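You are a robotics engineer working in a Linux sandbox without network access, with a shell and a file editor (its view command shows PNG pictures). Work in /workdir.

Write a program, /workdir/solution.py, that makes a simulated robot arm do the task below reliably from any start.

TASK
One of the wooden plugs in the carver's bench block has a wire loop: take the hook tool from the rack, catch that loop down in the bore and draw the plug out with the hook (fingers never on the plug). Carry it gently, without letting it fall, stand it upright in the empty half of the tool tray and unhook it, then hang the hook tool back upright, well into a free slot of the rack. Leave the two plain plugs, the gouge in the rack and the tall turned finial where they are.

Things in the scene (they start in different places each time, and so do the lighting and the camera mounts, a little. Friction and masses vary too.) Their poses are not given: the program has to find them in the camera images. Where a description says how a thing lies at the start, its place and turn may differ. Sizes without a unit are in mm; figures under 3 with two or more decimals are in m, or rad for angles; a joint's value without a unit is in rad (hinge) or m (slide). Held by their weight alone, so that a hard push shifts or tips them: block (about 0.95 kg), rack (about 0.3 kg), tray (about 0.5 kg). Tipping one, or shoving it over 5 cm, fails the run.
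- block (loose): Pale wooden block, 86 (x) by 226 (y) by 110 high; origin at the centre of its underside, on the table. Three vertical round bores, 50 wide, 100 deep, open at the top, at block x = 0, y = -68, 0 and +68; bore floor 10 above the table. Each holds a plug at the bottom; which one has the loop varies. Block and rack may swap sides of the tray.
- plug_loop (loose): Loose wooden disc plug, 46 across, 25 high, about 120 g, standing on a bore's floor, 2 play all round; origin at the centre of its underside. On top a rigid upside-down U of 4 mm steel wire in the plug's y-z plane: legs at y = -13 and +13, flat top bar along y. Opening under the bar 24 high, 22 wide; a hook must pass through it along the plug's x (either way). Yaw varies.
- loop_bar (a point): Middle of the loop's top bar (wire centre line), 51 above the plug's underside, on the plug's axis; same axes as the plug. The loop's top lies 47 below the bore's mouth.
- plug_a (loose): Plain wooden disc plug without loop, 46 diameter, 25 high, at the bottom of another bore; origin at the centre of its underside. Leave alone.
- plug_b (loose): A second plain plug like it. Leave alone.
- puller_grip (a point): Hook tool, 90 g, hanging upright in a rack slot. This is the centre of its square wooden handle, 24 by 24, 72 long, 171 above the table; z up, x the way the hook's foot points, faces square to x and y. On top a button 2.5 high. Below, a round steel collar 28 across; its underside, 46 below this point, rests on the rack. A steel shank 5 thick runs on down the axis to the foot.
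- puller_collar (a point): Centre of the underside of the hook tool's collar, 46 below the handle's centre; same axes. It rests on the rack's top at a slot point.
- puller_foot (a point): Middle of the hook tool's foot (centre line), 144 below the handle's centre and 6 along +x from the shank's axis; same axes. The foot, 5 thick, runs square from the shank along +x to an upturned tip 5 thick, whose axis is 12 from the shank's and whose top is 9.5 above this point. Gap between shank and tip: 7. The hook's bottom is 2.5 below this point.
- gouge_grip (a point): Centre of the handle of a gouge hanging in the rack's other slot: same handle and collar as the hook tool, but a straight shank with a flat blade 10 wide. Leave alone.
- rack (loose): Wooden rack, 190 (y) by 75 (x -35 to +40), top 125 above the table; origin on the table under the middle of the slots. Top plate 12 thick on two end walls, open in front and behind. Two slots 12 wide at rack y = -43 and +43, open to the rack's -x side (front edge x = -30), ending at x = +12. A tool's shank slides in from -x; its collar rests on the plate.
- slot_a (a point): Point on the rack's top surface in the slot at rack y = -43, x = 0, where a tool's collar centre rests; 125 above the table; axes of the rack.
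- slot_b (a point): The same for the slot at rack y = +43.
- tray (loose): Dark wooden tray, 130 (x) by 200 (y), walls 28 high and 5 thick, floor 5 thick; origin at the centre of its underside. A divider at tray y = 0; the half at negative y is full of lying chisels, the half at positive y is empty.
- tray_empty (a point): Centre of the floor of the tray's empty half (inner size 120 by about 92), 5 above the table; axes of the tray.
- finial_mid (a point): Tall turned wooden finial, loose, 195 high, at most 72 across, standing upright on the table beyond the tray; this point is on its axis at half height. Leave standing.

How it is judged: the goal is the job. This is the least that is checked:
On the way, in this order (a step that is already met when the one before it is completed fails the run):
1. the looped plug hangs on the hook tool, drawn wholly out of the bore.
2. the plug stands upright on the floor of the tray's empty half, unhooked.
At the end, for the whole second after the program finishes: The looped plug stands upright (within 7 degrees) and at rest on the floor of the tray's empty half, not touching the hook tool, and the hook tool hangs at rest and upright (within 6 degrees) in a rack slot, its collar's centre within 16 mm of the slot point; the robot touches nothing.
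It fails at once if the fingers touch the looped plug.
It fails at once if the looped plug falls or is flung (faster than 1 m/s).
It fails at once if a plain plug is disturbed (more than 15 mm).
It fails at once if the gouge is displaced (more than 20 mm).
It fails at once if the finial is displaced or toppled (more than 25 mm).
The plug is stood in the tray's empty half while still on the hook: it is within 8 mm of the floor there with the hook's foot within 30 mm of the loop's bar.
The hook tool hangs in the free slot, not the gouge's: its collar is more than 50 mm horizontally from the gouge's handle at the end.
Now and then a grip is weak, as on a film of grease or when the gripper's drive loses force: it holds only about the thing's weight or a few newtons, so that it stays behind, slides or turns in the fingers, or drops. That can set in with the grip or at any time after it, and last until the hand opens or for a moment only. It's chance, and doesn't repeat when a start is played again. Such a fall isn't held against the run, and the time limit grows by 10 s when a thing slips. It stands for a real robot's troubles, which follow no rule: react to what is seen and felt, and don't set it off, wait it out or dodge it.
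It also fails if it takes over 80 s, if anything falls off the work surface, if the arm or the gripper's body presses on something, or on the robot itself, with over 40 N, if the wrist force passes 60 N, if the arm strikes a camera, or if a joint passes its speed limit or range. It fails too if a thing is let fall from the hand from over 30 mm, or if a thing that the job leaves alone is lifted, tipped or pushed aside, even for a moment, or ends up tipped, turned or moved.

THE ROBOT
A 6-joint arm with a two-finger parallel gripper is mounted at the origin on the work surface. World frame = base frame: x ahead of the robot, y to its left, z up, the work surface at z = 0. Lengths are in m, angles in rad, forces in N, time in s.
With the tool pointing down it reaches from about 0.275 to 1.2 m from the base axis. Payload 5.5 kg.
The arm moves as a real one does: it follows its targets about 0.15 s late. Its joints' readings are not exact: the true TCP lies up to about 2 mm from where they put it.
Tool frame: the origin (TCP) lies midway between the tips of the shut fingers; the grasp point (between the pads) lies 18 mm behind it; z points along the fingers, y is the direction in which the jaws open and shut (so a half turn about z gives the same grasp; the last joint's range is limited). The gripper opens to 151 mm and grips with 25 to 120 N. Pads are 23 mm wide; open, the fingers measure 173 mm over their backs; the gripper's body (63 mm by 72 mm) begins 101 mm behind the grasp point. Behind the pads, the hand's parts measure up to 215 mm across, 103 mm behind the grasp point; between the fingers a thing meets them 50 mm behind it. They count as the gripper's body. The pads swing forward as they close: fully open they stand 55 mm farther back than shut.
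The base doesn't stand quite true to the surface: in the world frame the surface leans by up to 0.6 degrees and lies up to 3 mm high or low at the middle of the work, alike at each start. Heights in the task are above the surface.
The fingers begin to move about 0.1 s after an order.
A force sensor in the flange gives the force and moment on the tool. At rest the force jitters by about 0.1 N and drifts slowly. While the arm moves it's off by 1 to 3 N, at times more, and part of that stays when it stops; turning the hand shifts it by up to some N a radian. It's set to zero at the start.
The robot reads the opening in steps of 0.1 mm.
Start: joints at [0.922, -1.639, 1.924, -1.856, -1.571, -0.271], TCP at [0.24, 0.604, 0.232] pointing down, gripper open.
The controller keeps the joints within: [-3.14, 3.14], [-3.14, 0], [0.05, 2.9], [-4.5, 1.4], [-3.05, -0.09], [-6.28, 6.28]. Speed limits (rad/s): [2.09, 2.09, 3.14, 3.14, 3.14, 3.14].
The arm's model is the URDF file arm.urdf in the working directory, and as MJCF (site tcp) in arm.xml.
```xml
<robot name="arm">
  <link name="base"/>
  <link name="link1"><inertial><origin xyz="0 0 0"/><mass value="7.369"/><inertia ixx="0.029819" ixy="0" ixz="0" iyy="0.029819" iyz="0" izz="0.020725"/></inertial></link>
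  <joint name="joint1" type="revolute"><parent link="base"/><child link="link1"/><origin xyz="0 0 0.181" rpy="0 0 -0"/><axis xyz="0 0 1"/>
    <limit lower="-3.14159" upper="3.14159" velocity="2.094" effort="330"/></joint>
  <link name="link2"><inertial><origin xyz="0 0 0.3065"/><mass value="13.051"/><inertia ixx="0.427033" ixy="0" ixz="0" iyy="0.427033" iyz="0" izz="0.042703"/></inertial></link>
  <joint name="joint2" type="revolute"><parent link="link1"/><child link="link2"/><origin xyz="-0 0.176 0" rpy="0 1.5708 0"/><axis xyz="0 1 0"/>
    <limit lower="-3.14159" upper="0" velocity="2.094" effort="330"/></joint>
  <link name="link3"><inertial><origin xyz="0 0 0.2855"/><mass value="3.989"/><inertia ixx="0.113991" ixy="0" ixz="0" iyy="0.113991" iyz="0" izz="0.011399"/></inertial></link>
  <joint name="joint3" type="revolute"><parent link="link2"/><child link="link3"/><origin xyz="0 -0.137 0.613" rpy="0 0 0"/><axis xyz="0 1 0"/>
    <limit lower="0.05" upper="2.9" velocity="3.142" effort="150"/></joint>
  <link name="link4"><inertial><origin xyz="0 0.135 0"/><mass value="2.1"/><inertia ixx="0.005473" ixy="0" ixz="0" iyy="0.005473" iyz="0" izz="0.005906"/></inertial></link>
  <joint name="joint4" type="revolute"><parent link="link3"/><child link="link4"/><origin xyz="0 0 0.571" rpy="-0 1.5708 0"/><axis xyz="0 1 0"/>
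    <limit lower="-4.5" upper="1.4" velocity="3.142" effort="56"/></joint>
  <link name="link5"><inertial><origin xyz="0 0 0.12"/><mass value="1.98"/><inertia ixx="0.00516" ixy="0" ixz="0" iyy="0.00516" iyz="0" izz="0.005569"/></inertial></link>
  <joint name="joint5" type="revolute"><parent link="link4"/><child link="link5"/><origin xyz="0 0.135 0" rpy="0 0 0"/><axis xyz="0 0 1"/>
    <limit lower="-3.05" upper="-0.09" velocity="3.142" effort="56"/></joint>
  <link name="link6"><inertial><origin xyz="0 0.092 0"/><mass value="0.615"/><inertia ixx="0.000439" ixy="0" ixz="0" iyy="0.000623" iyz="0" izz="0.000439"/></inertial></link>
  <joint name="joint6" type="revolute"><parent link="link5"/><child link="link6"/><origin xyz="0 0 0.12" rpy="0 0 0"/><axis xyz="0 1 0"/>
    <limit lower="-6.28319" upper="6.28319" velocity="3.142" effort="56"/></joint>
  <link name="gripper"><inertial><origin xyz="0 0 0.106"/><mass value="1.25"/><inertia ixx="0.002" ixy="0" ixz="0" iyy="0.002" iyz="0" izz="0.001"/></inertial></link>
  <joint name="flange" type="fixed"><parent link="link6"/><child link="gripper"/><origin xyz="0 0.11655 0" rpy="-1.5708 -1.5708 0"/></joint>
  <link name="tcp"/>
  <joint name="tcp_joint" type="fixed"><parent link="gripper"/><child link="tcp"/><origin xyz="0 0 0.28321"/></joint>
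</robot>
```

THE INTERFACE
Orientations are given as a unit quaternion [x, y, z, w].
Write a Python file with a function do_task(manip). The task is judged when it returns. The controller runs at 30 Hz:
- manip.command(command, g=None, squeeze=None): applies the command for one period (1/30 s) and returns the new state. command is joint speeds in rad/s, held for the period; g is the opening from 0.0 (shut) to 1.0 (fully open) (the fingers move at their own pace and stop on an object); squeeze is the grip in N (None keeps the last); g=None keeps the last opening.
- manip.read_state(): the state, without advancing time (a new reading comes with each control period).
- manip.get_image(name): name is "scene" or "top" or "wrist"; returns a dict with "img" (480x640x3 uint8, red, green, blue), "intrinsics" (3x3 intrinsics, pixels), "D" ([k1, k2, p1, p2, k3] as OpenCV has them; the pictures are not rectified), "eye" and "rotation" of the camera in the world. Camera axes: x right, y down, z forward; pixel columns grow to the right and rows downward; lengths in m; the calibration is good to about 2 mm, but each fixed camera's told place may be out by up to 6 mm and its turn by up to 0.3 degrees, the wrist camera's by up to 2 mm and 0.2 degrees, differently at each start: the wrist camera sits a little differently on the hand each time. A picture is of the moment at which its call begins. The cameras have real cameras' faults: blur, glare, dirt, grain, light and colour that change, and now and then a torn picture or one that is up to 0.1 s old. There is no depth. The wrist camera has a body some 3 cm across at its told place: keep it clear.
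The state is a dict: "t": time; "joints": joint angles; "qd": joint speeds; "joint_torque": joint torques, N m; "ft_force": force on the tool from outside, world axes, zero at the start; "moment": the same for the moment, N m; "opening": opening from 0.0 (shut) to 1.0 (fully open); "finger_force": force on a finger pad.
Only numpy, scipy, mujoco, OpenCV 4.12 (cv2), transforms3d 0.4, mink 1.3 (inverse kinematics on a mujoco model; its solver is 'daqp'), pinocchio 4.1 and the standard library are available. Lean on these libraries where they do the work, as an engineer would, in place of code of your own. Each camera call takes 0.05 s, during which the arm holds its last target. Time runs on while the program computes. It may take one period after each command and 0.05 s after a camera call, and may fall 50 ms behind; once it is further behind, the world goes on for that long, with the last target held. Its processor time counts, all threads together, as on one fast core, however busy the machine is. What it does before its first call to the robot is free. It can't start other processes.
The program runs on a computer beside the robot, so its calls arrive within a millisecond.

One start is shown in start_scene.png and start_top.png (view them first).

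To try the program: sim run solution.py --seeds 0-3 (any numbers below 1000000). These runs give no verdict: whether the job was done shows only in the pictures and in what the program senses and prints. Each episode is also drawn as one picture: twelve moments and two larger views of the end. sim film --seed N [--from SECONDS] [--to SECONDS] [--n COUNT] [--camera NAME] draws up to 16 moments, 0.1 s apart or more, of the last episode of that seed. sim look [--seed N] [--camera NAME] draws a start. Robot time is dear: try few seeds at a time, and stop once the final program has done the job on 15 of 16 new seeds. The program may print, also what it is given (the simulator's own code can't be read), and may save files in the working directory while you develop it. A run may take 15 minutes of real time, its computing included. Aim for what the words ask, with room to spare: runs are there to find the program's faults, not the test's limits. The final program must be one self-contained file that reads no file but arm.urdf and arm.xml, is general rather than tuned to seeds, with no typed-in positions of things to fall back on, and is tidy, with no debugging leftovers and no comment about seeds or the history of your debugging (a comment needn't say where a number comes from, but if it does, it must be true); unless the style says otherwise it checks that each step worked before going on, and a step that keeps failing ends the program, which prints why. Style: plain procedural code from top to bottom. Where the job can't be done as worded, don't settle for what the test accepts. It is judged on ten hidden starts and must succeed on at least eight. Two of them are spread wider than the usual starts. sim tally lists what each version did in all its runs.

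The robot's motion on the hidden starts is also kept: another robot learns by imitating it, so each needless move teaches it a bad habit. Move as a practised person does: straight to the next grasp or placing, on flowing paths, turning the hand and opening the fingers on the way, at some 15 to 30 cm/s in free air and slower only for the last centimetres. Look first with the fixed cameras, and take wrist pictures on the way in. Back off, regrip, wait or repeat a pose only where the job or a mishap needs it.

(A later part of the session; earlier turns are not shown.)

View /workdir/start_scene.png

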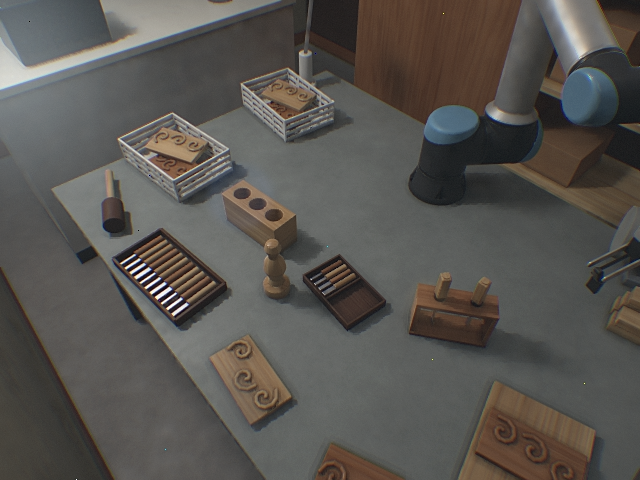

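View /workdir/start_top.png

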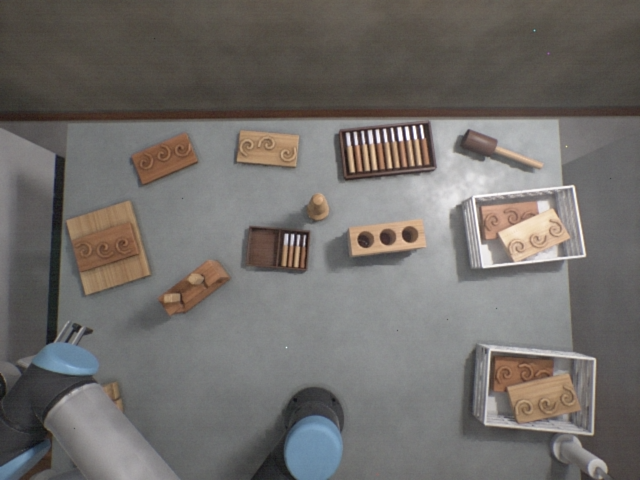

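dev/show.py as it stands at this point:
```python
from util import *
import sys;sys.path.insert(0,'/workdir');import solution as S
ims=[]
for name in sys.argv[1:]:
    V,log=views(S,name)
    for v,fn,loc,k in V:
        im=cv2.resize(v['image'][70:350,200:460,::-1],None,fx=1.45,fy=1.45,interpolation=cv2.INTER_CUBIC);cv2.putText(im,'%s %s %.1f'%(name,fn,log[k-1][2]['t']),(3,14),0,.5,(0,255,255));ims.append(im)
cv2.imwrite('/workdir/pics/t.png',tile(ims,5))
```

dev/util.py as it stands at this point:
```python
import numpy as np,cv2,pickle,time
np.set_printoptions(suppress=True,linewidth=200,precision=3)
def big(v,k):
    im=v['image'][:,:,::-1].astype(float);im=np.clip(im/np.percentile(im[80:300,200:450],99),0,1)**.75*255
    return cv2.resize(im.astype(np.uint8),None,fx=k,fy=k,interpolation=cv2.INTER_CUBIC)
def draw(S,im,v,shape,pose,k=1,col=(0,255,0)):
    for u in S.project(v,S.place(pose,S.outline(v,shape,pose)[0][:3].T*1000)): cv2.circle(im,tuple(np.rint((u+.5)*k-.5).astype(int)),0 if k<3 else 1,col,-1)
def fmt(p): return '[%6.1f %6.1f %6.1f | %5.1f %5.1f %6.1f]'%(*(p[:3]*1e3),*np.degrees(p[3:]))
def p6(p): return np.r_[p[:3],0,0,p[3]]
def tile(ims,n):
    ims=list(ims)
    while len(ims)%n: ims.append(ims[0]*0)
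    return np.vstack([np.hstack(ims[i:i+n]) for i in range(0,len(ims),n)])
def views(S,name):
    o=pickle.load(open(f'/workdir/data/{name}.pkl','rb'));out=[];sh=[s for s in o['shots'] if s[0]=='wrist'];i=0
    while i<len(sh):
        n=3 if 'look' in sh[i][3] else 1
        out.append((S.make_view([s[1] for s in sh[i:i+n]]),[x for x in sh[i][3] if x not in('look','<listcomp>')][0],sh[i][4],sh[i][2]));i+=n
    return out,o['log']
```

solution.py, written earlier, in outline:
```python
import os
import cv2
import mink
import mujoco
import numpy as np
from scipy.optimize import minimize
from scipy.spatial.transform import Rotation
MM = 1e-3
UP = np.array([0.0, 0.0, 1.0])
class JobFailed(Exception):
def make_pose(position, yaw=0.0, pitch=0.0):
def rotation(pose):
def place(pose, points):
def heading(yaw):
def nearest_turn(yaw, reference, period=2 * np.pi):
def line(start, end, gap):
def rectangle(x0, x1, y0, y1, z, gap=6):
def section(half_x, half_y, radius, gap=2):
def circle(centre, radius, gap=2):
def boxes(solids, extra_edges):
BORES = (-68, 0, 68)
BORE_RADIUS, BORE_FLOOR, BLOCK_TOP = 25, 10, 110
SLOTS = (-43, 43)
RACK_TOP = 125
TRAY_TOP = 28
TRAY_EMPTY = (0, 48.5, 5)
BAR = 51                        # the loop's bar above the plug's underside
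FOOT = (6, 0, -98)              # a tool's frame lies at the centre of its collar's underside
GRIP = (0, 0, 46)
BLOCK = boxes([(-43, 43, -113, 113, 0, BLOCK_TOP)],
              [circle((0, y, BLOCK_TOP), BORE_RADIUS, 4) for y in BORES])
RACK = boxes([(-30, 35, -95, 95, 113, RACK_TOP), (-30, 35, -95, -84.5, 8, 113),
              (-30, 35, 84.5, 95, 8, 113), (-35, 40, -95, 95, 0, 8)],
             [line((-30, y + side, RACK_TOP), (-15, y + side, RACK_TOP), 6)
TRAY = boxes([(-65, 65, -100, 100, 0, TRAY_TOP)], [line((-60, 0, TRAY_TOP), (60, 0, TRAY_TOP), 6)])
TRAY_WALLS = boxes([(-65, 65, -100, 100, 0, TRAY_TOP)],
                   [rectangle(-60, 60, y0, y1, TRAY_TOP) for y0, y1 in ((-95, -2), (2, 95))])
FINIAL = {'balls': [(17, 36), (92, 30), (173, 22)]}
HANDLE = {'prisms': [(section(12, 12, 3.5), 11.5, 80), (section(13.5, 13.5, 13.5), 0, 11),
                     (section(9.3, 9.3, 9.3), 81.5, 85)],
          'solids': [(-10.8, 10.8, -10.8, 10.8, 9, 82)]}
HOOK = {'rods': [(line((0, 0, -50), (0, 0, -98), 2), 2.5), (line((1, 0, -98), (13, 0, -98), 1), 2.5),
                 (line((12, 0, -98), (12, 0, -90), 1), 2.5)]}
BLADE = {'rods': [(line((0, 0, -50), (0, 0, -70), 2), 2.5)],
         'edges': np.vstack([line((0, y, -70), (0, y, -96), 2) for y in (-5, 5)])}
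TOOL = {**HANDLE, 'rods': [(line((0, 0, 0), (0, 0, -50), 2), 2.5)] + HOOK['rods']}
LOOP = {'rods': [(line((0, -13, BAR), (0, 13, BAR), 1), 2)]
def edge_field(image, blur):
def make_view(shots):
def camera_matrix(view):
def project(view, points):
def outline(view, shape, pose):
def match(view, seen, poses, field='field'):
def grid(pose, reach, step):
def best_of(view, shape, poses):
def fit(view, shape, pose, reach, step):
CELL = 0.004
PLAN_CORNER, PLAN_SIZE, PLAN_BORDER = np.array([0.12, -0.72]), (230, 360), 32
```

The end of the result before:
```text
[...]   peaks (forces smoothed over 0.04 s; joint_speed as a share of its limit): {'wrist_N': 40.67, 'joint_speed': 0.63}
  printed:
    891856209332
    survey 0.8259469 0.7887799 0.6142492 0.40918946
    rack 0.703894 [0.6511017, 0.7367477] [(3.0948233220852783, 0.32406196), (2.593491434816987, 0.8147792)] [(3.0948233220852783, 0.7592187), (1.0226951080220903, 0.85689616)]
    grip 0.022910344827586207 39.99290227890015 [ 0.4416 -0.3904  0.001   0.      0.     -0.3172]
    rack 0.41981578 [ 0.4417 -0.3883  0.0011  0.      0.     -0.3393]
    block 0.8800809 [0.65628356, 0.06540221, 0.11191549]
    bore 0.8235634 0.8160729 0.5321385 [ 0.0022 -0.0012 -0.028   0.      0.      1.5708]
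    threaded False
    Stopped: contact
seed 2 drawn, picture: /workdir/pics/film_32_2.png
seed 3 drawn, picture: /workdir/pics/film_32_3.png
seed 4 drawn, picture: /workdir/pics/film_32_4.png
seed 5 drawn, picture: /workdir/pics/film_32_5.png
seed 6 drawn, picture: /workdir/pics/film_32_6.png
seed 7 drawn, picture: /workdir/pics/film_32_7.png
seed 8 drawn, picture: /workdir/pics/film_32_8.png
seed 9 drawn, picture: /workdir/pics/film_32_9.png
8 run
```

```bash
cd /workdir; python3 dev/show.py a4 a5 a6 a9; cp pics/t.png pics/t2.png; python3 dev/show.py a2 a7
```

View /workdir/pics/t2.png

View /workdir/pics/t.png

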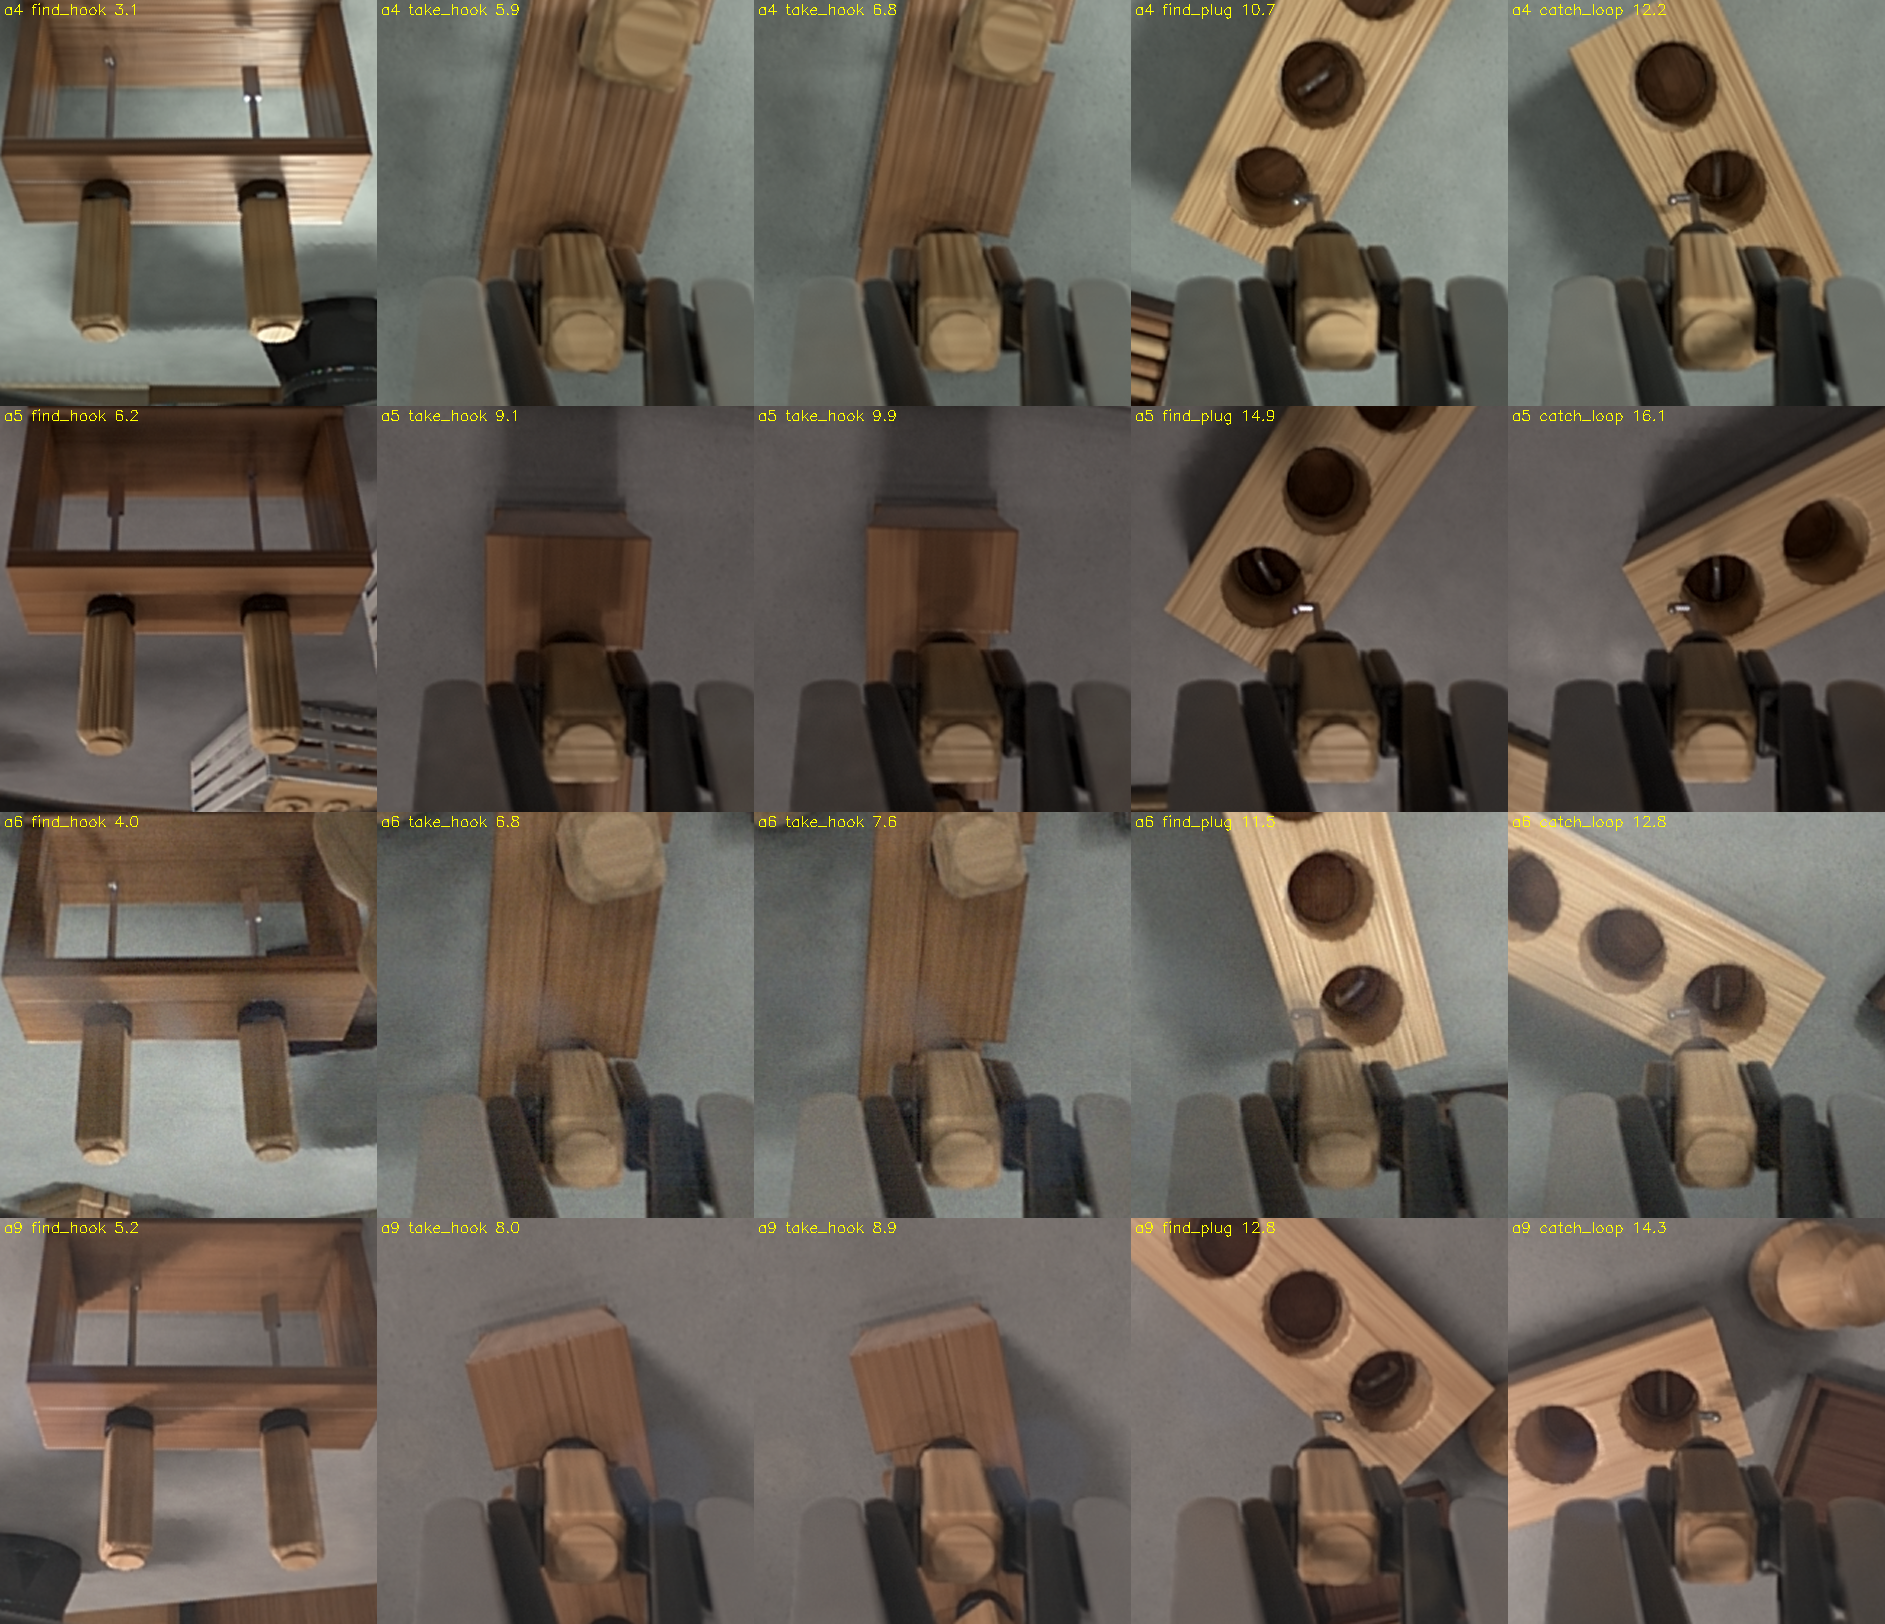

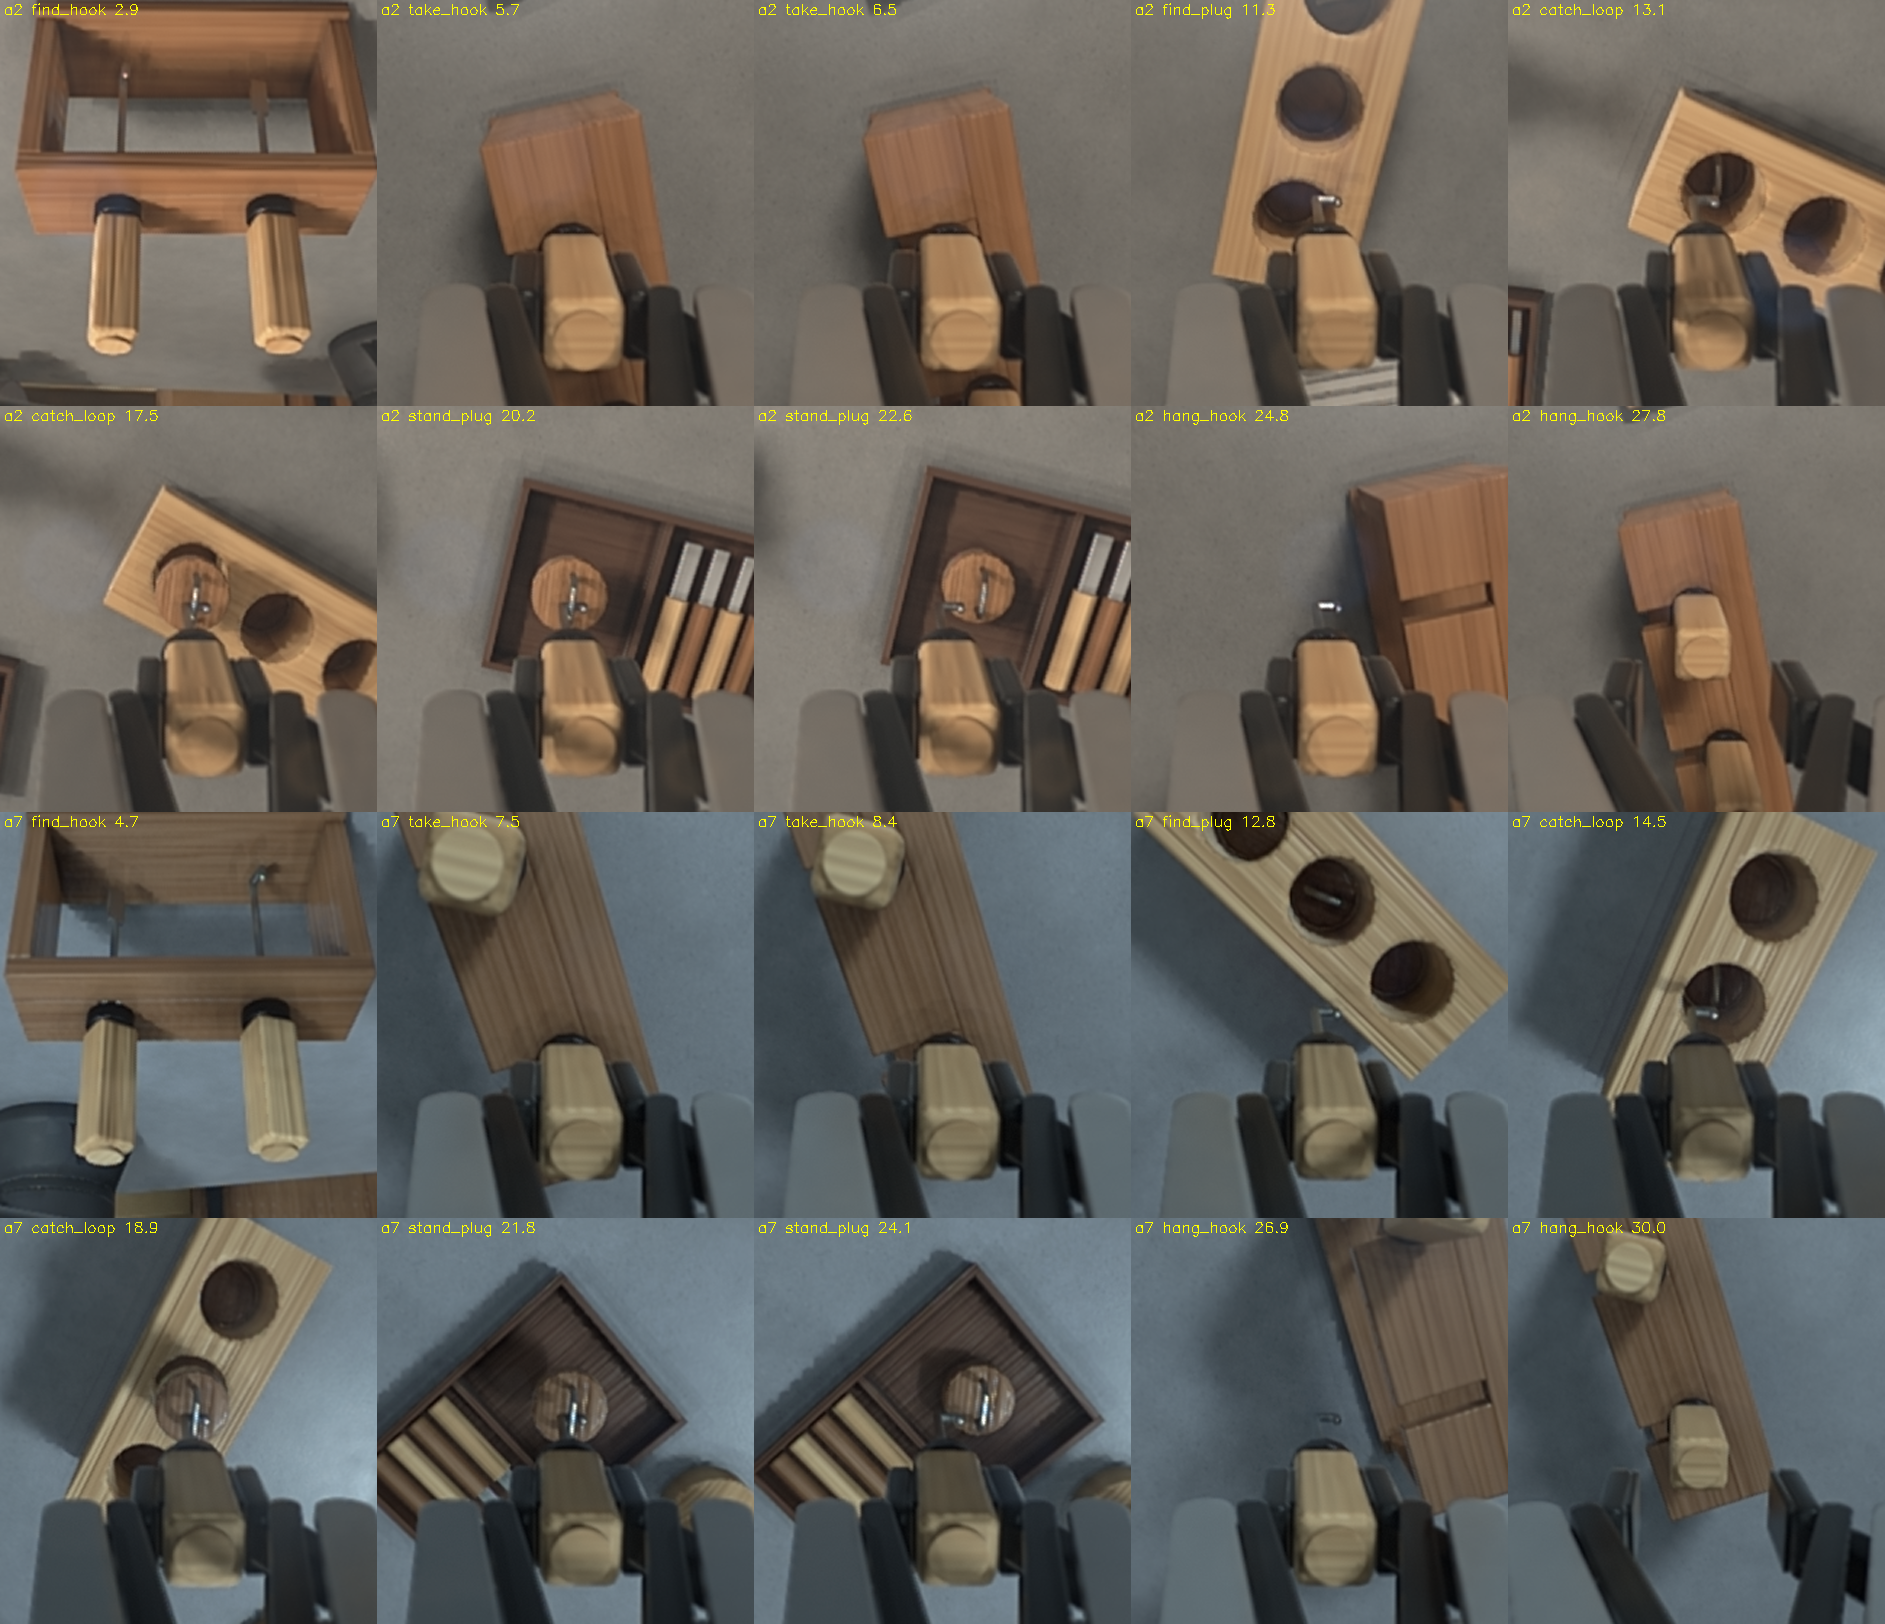

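```bash
cd /workdir; cat > dev/t4.py <<'E'
from util import *
import sys;sys.path.insert(0,'/workdir');import solution as S
R2=S.boxes(S.RACK['solids'],[S.line((-30,y+s,125),(12,y+s,125),3) for y in S.SLOTS for s in(-6,6)])
ims=[]
def unhand(view,arm):
    # blank the hand's part of the picture
    m=np.ones((480,640),np.float32)
    cv2.fillPoly(m,[np.array([[205,480],[228,262],[288,262],[290,238],[308,238],[312,218],[352,218],[362,238],[385,238],[392,262],[470,262],[540,480]])],0)
    return {**view,'field':view['field']*m[...,None],'flat_field':view['flat_field']*m[...,None]}
for s in range(10):
    V,log=views(S,f'a{s}');r0=S.refine(V[0][0],S.RACK,V[0][2]['scene']['rack'],.016)[0];print(s,'back',fmt(r0))
    for i,(v,fn,loc,k) in enumerate(V):
        if i==1 or (fn=='hang_hook' and i<len(V)-1):
            a,sa=S.refine(v,S.RACK,r0,.006)
            b,sb=S.fit(unhand(v,0),R2,r0,(.006,.006,0,0,0,.001),(.001,.001,1,1,1,.02))
            rel=lambda p:np.r_[(S.place(p,(0,V[1][2]['scene']['slot'],0))-S.place(r0,(0,V[1][2]['scene']['slot'],0)))@S.rotation(r0),0,0,p[5]-r0[5]]
            print('   ',fn,fmt(rel(a)),round(sa,2),fmt(rel(b)),round(sb,2))
            if s in(2,9,6):
                im=big(v,3);draw(S,im,v,S.RACK,a,3,(0,0,255));draw(S,im,v,R2,b,3);ims.append(im[60*3:340*3,230*3:530*3])
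        if fn in('find_plug','catch_loop') and i<5:
            b,sb=S.refine(v,S.BLOCK,V[0][2]['scene']['block'],.016);print('   ',fn,fmt(b),round(sb,2))
cv2.imwrite('pics/t.png',tile(ims,2))
E
python3 dev/t4.py
```

View /workdir/pics/t.png

```text
0 back [ 630.0  217.5   -0.4 |   0.0   0.0  -22.5]
    take_hook [   1.8   -0.5    1.9 |   0.0   0.0    0.2] 0.68 [   1.9    0.0    0.0 |   0.0   0.0    0.4] 0.48
    find_plug [ 574.3 -311.0    4.6 |   0.0   0.0    9.4] 0.85
    catch_loop [ 574.2 -310.6    2.8 |   0.0   0.0    9.6] 0.48
    hang_hook [   1.3   -0.9   -0.4 |   0.0   0.0    0.3] 0.69 [   1.3    0.2    0.0 |   0.0   0.0    0.3] 0.62
1 back [ 421.7 -230.3    1.0 |   0.0   0.0   29.6]
    take_hook [   2.0    1.5    1.1 |   0.0   0.0    0.2] 0.64 [   2.4    1.3    0.0 |   0.0   0.0   -0.1] 0.46
    find_plug [ 549.5  274.4    1.0 |   0.0   0.0   -3.4] 0.87
    catch_loop [ 547.9  273.7    1.8 |   0.0   0.0   -3.5] 0.64
    hang_hook [   3.0    1.0    1.3 |   0.0   0.0   -0.5] 0.64 [   3.1    1.5    0.0 |   0.0   0.0   -0.5] 0.61
2 back [ 491.7  377.4   -0.4 |   0.0   0.0    7.2]
    take_hook [   4.3   -0.2   -1.7 |   0.0   0.0    1.9] 0.48 [   3.1   -0.4    0.0 |   0.0   0.0   -0.6] 0.3
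    find_plug [ 613.2 -286.5    1.7 |   0.0   0.0  -17.7] 0.71
    catch_loop [ 611.8 -286.6    1.8 |   0.0   0.0  -17.7] 0.7
    hang_hook [   4.5    0.2   -2.6 |   0.0   0.0    0.3] 0.51 [   3.9    0.8    0.0 |   0.0   0.0    0.2] 0.46
3 back [ 571.2 -331.9    0.2 |   0.0   0.0    4.4]
    take_hook [   0.7    1.5    0.8 |   0.0   0.0   -0.0] 0.71 [   0.7    1.2    0.0 |   0.0   0.0    0.1] 0.56
    find_plug [ 532.7  357.9    3.6 |   0.0   0.0  -13.6] 0.74
    catch_loop [ 533.7  357.4    2.9 |   0.0   0.0  -13.5] 0.82
    hang_hook [   0.7    1.6    1.9 |   0.0   0.0    0.1] 0.68 [   1.0    1.7    0.0 |   0.0   0.0    0.3] 0.63
4 back [ 483.8  231.5   -2.4 |   0.0   0.0    2.2]
    take_hook [   2.6   -0.9    0.3 |   0.0   0.0    0.2] 0.61 [   3.1   -0.8    0.0 |   0.0   0.0   -0.1] 0.49
    find_plug [ 459.3 -319.5    1.2 |   0.0   0.0  -12.7] 0.78
    catch_loop [ 458.4 -319.2   -0.9 |   0.0   0.0  -12.4] 0.61
5 back [ 566.8 -343.4   -1.8 |   0.0   0.0   13.8]
    take_hook [  -0.7    0.8    1.1 |   0.0   0.0    0.1] 0.55 [  -1.0    0.7    0.0 |   0.0   0.0    0.5] 0.35
    find_plug [ 489.6  275.4    2.3 |   0.0   0.0  -18.1] 0.78
    catch_loop [ 491.0  275.2    1.8 |   0.0   0.0  -18.1] 0.84
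6 back [ 623.4  182.7   -0.3 |   0.0   0.0  -29.2]
    take_hook [  -0.2    1.5    4.4 |   0.0   0.0    0.3] 0.49 [  -0.2    0.7    0.0 |   0.0   0.0   -0.0] 0.27
    find_plug [ 463.2 -203.7    2.5 |   0.0   0.0   -6.6] 0.75
    catch_loop [ 463.4 -203.2    3.3 |   0.0   0.0   -6.5] 0.74
7 back [ 407.6 -264.6    1.6 |   0.0   0.0  -14.8]
    take_hook [   0.3    0.5    1.8 |   0.0   0.0   -0.1] 0.59 [   0.4    0.9    0.0 |   0.0   0.0    0.1] 0.36
    find_plug [ 620.7  360.3    1.6 |   0.0   0.0   13.3] 0.85
    catch_loop [ 620.9  360.0    1.3 |   0.0   0.0   13.2] 0.63
    hang_hook [   0.2    1.4    0.8 |   0.0   0.0    0.2] 0.63 [   0.3    1.5    0.0 |   0.0   0.0    0.1] 0.6
8 back [ 454.8  319.9   -0.7 |   0.0   0.0   14.0]
    take_hook [   1.0    1.0   -0.9 |   0.0   0.0   -0.1] 0.64 [   1.1    1.0    0.0 |   0.0   0.0   -0.1] 0.51
    find_plug [ 465.6 -338.5    2.6 |   0.0   0.0   -5.1] 0.92
    catch_loop [ 465.9 -338.4    2.7 |   0.0   0.0   -5.0] 0.8
    hang_hook [   1.0    1.0    0.8 |   0.0   0.0   -0.4] 0.79 [   1.4    0.7    0.0 |   0.0   0.0   -0.3] 0.69
9 back [ 441.6 -390.4    1.0 |   0.0   0.0  -18.2]
    take_hook [   0.3    2.0    0.2 |   0.0   0.0   -1.3] 0.42 [   1.1    1.6    0.0 |   0.0   0.0    0.1] 0.34
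    find_plug [ 627.7  183.1    1.9 |   0.0   0.0   17.0] 0.88
    catch_loop [ 626.7  181.2    0.4 |   0.0   0.0   17.0] 0.82
```

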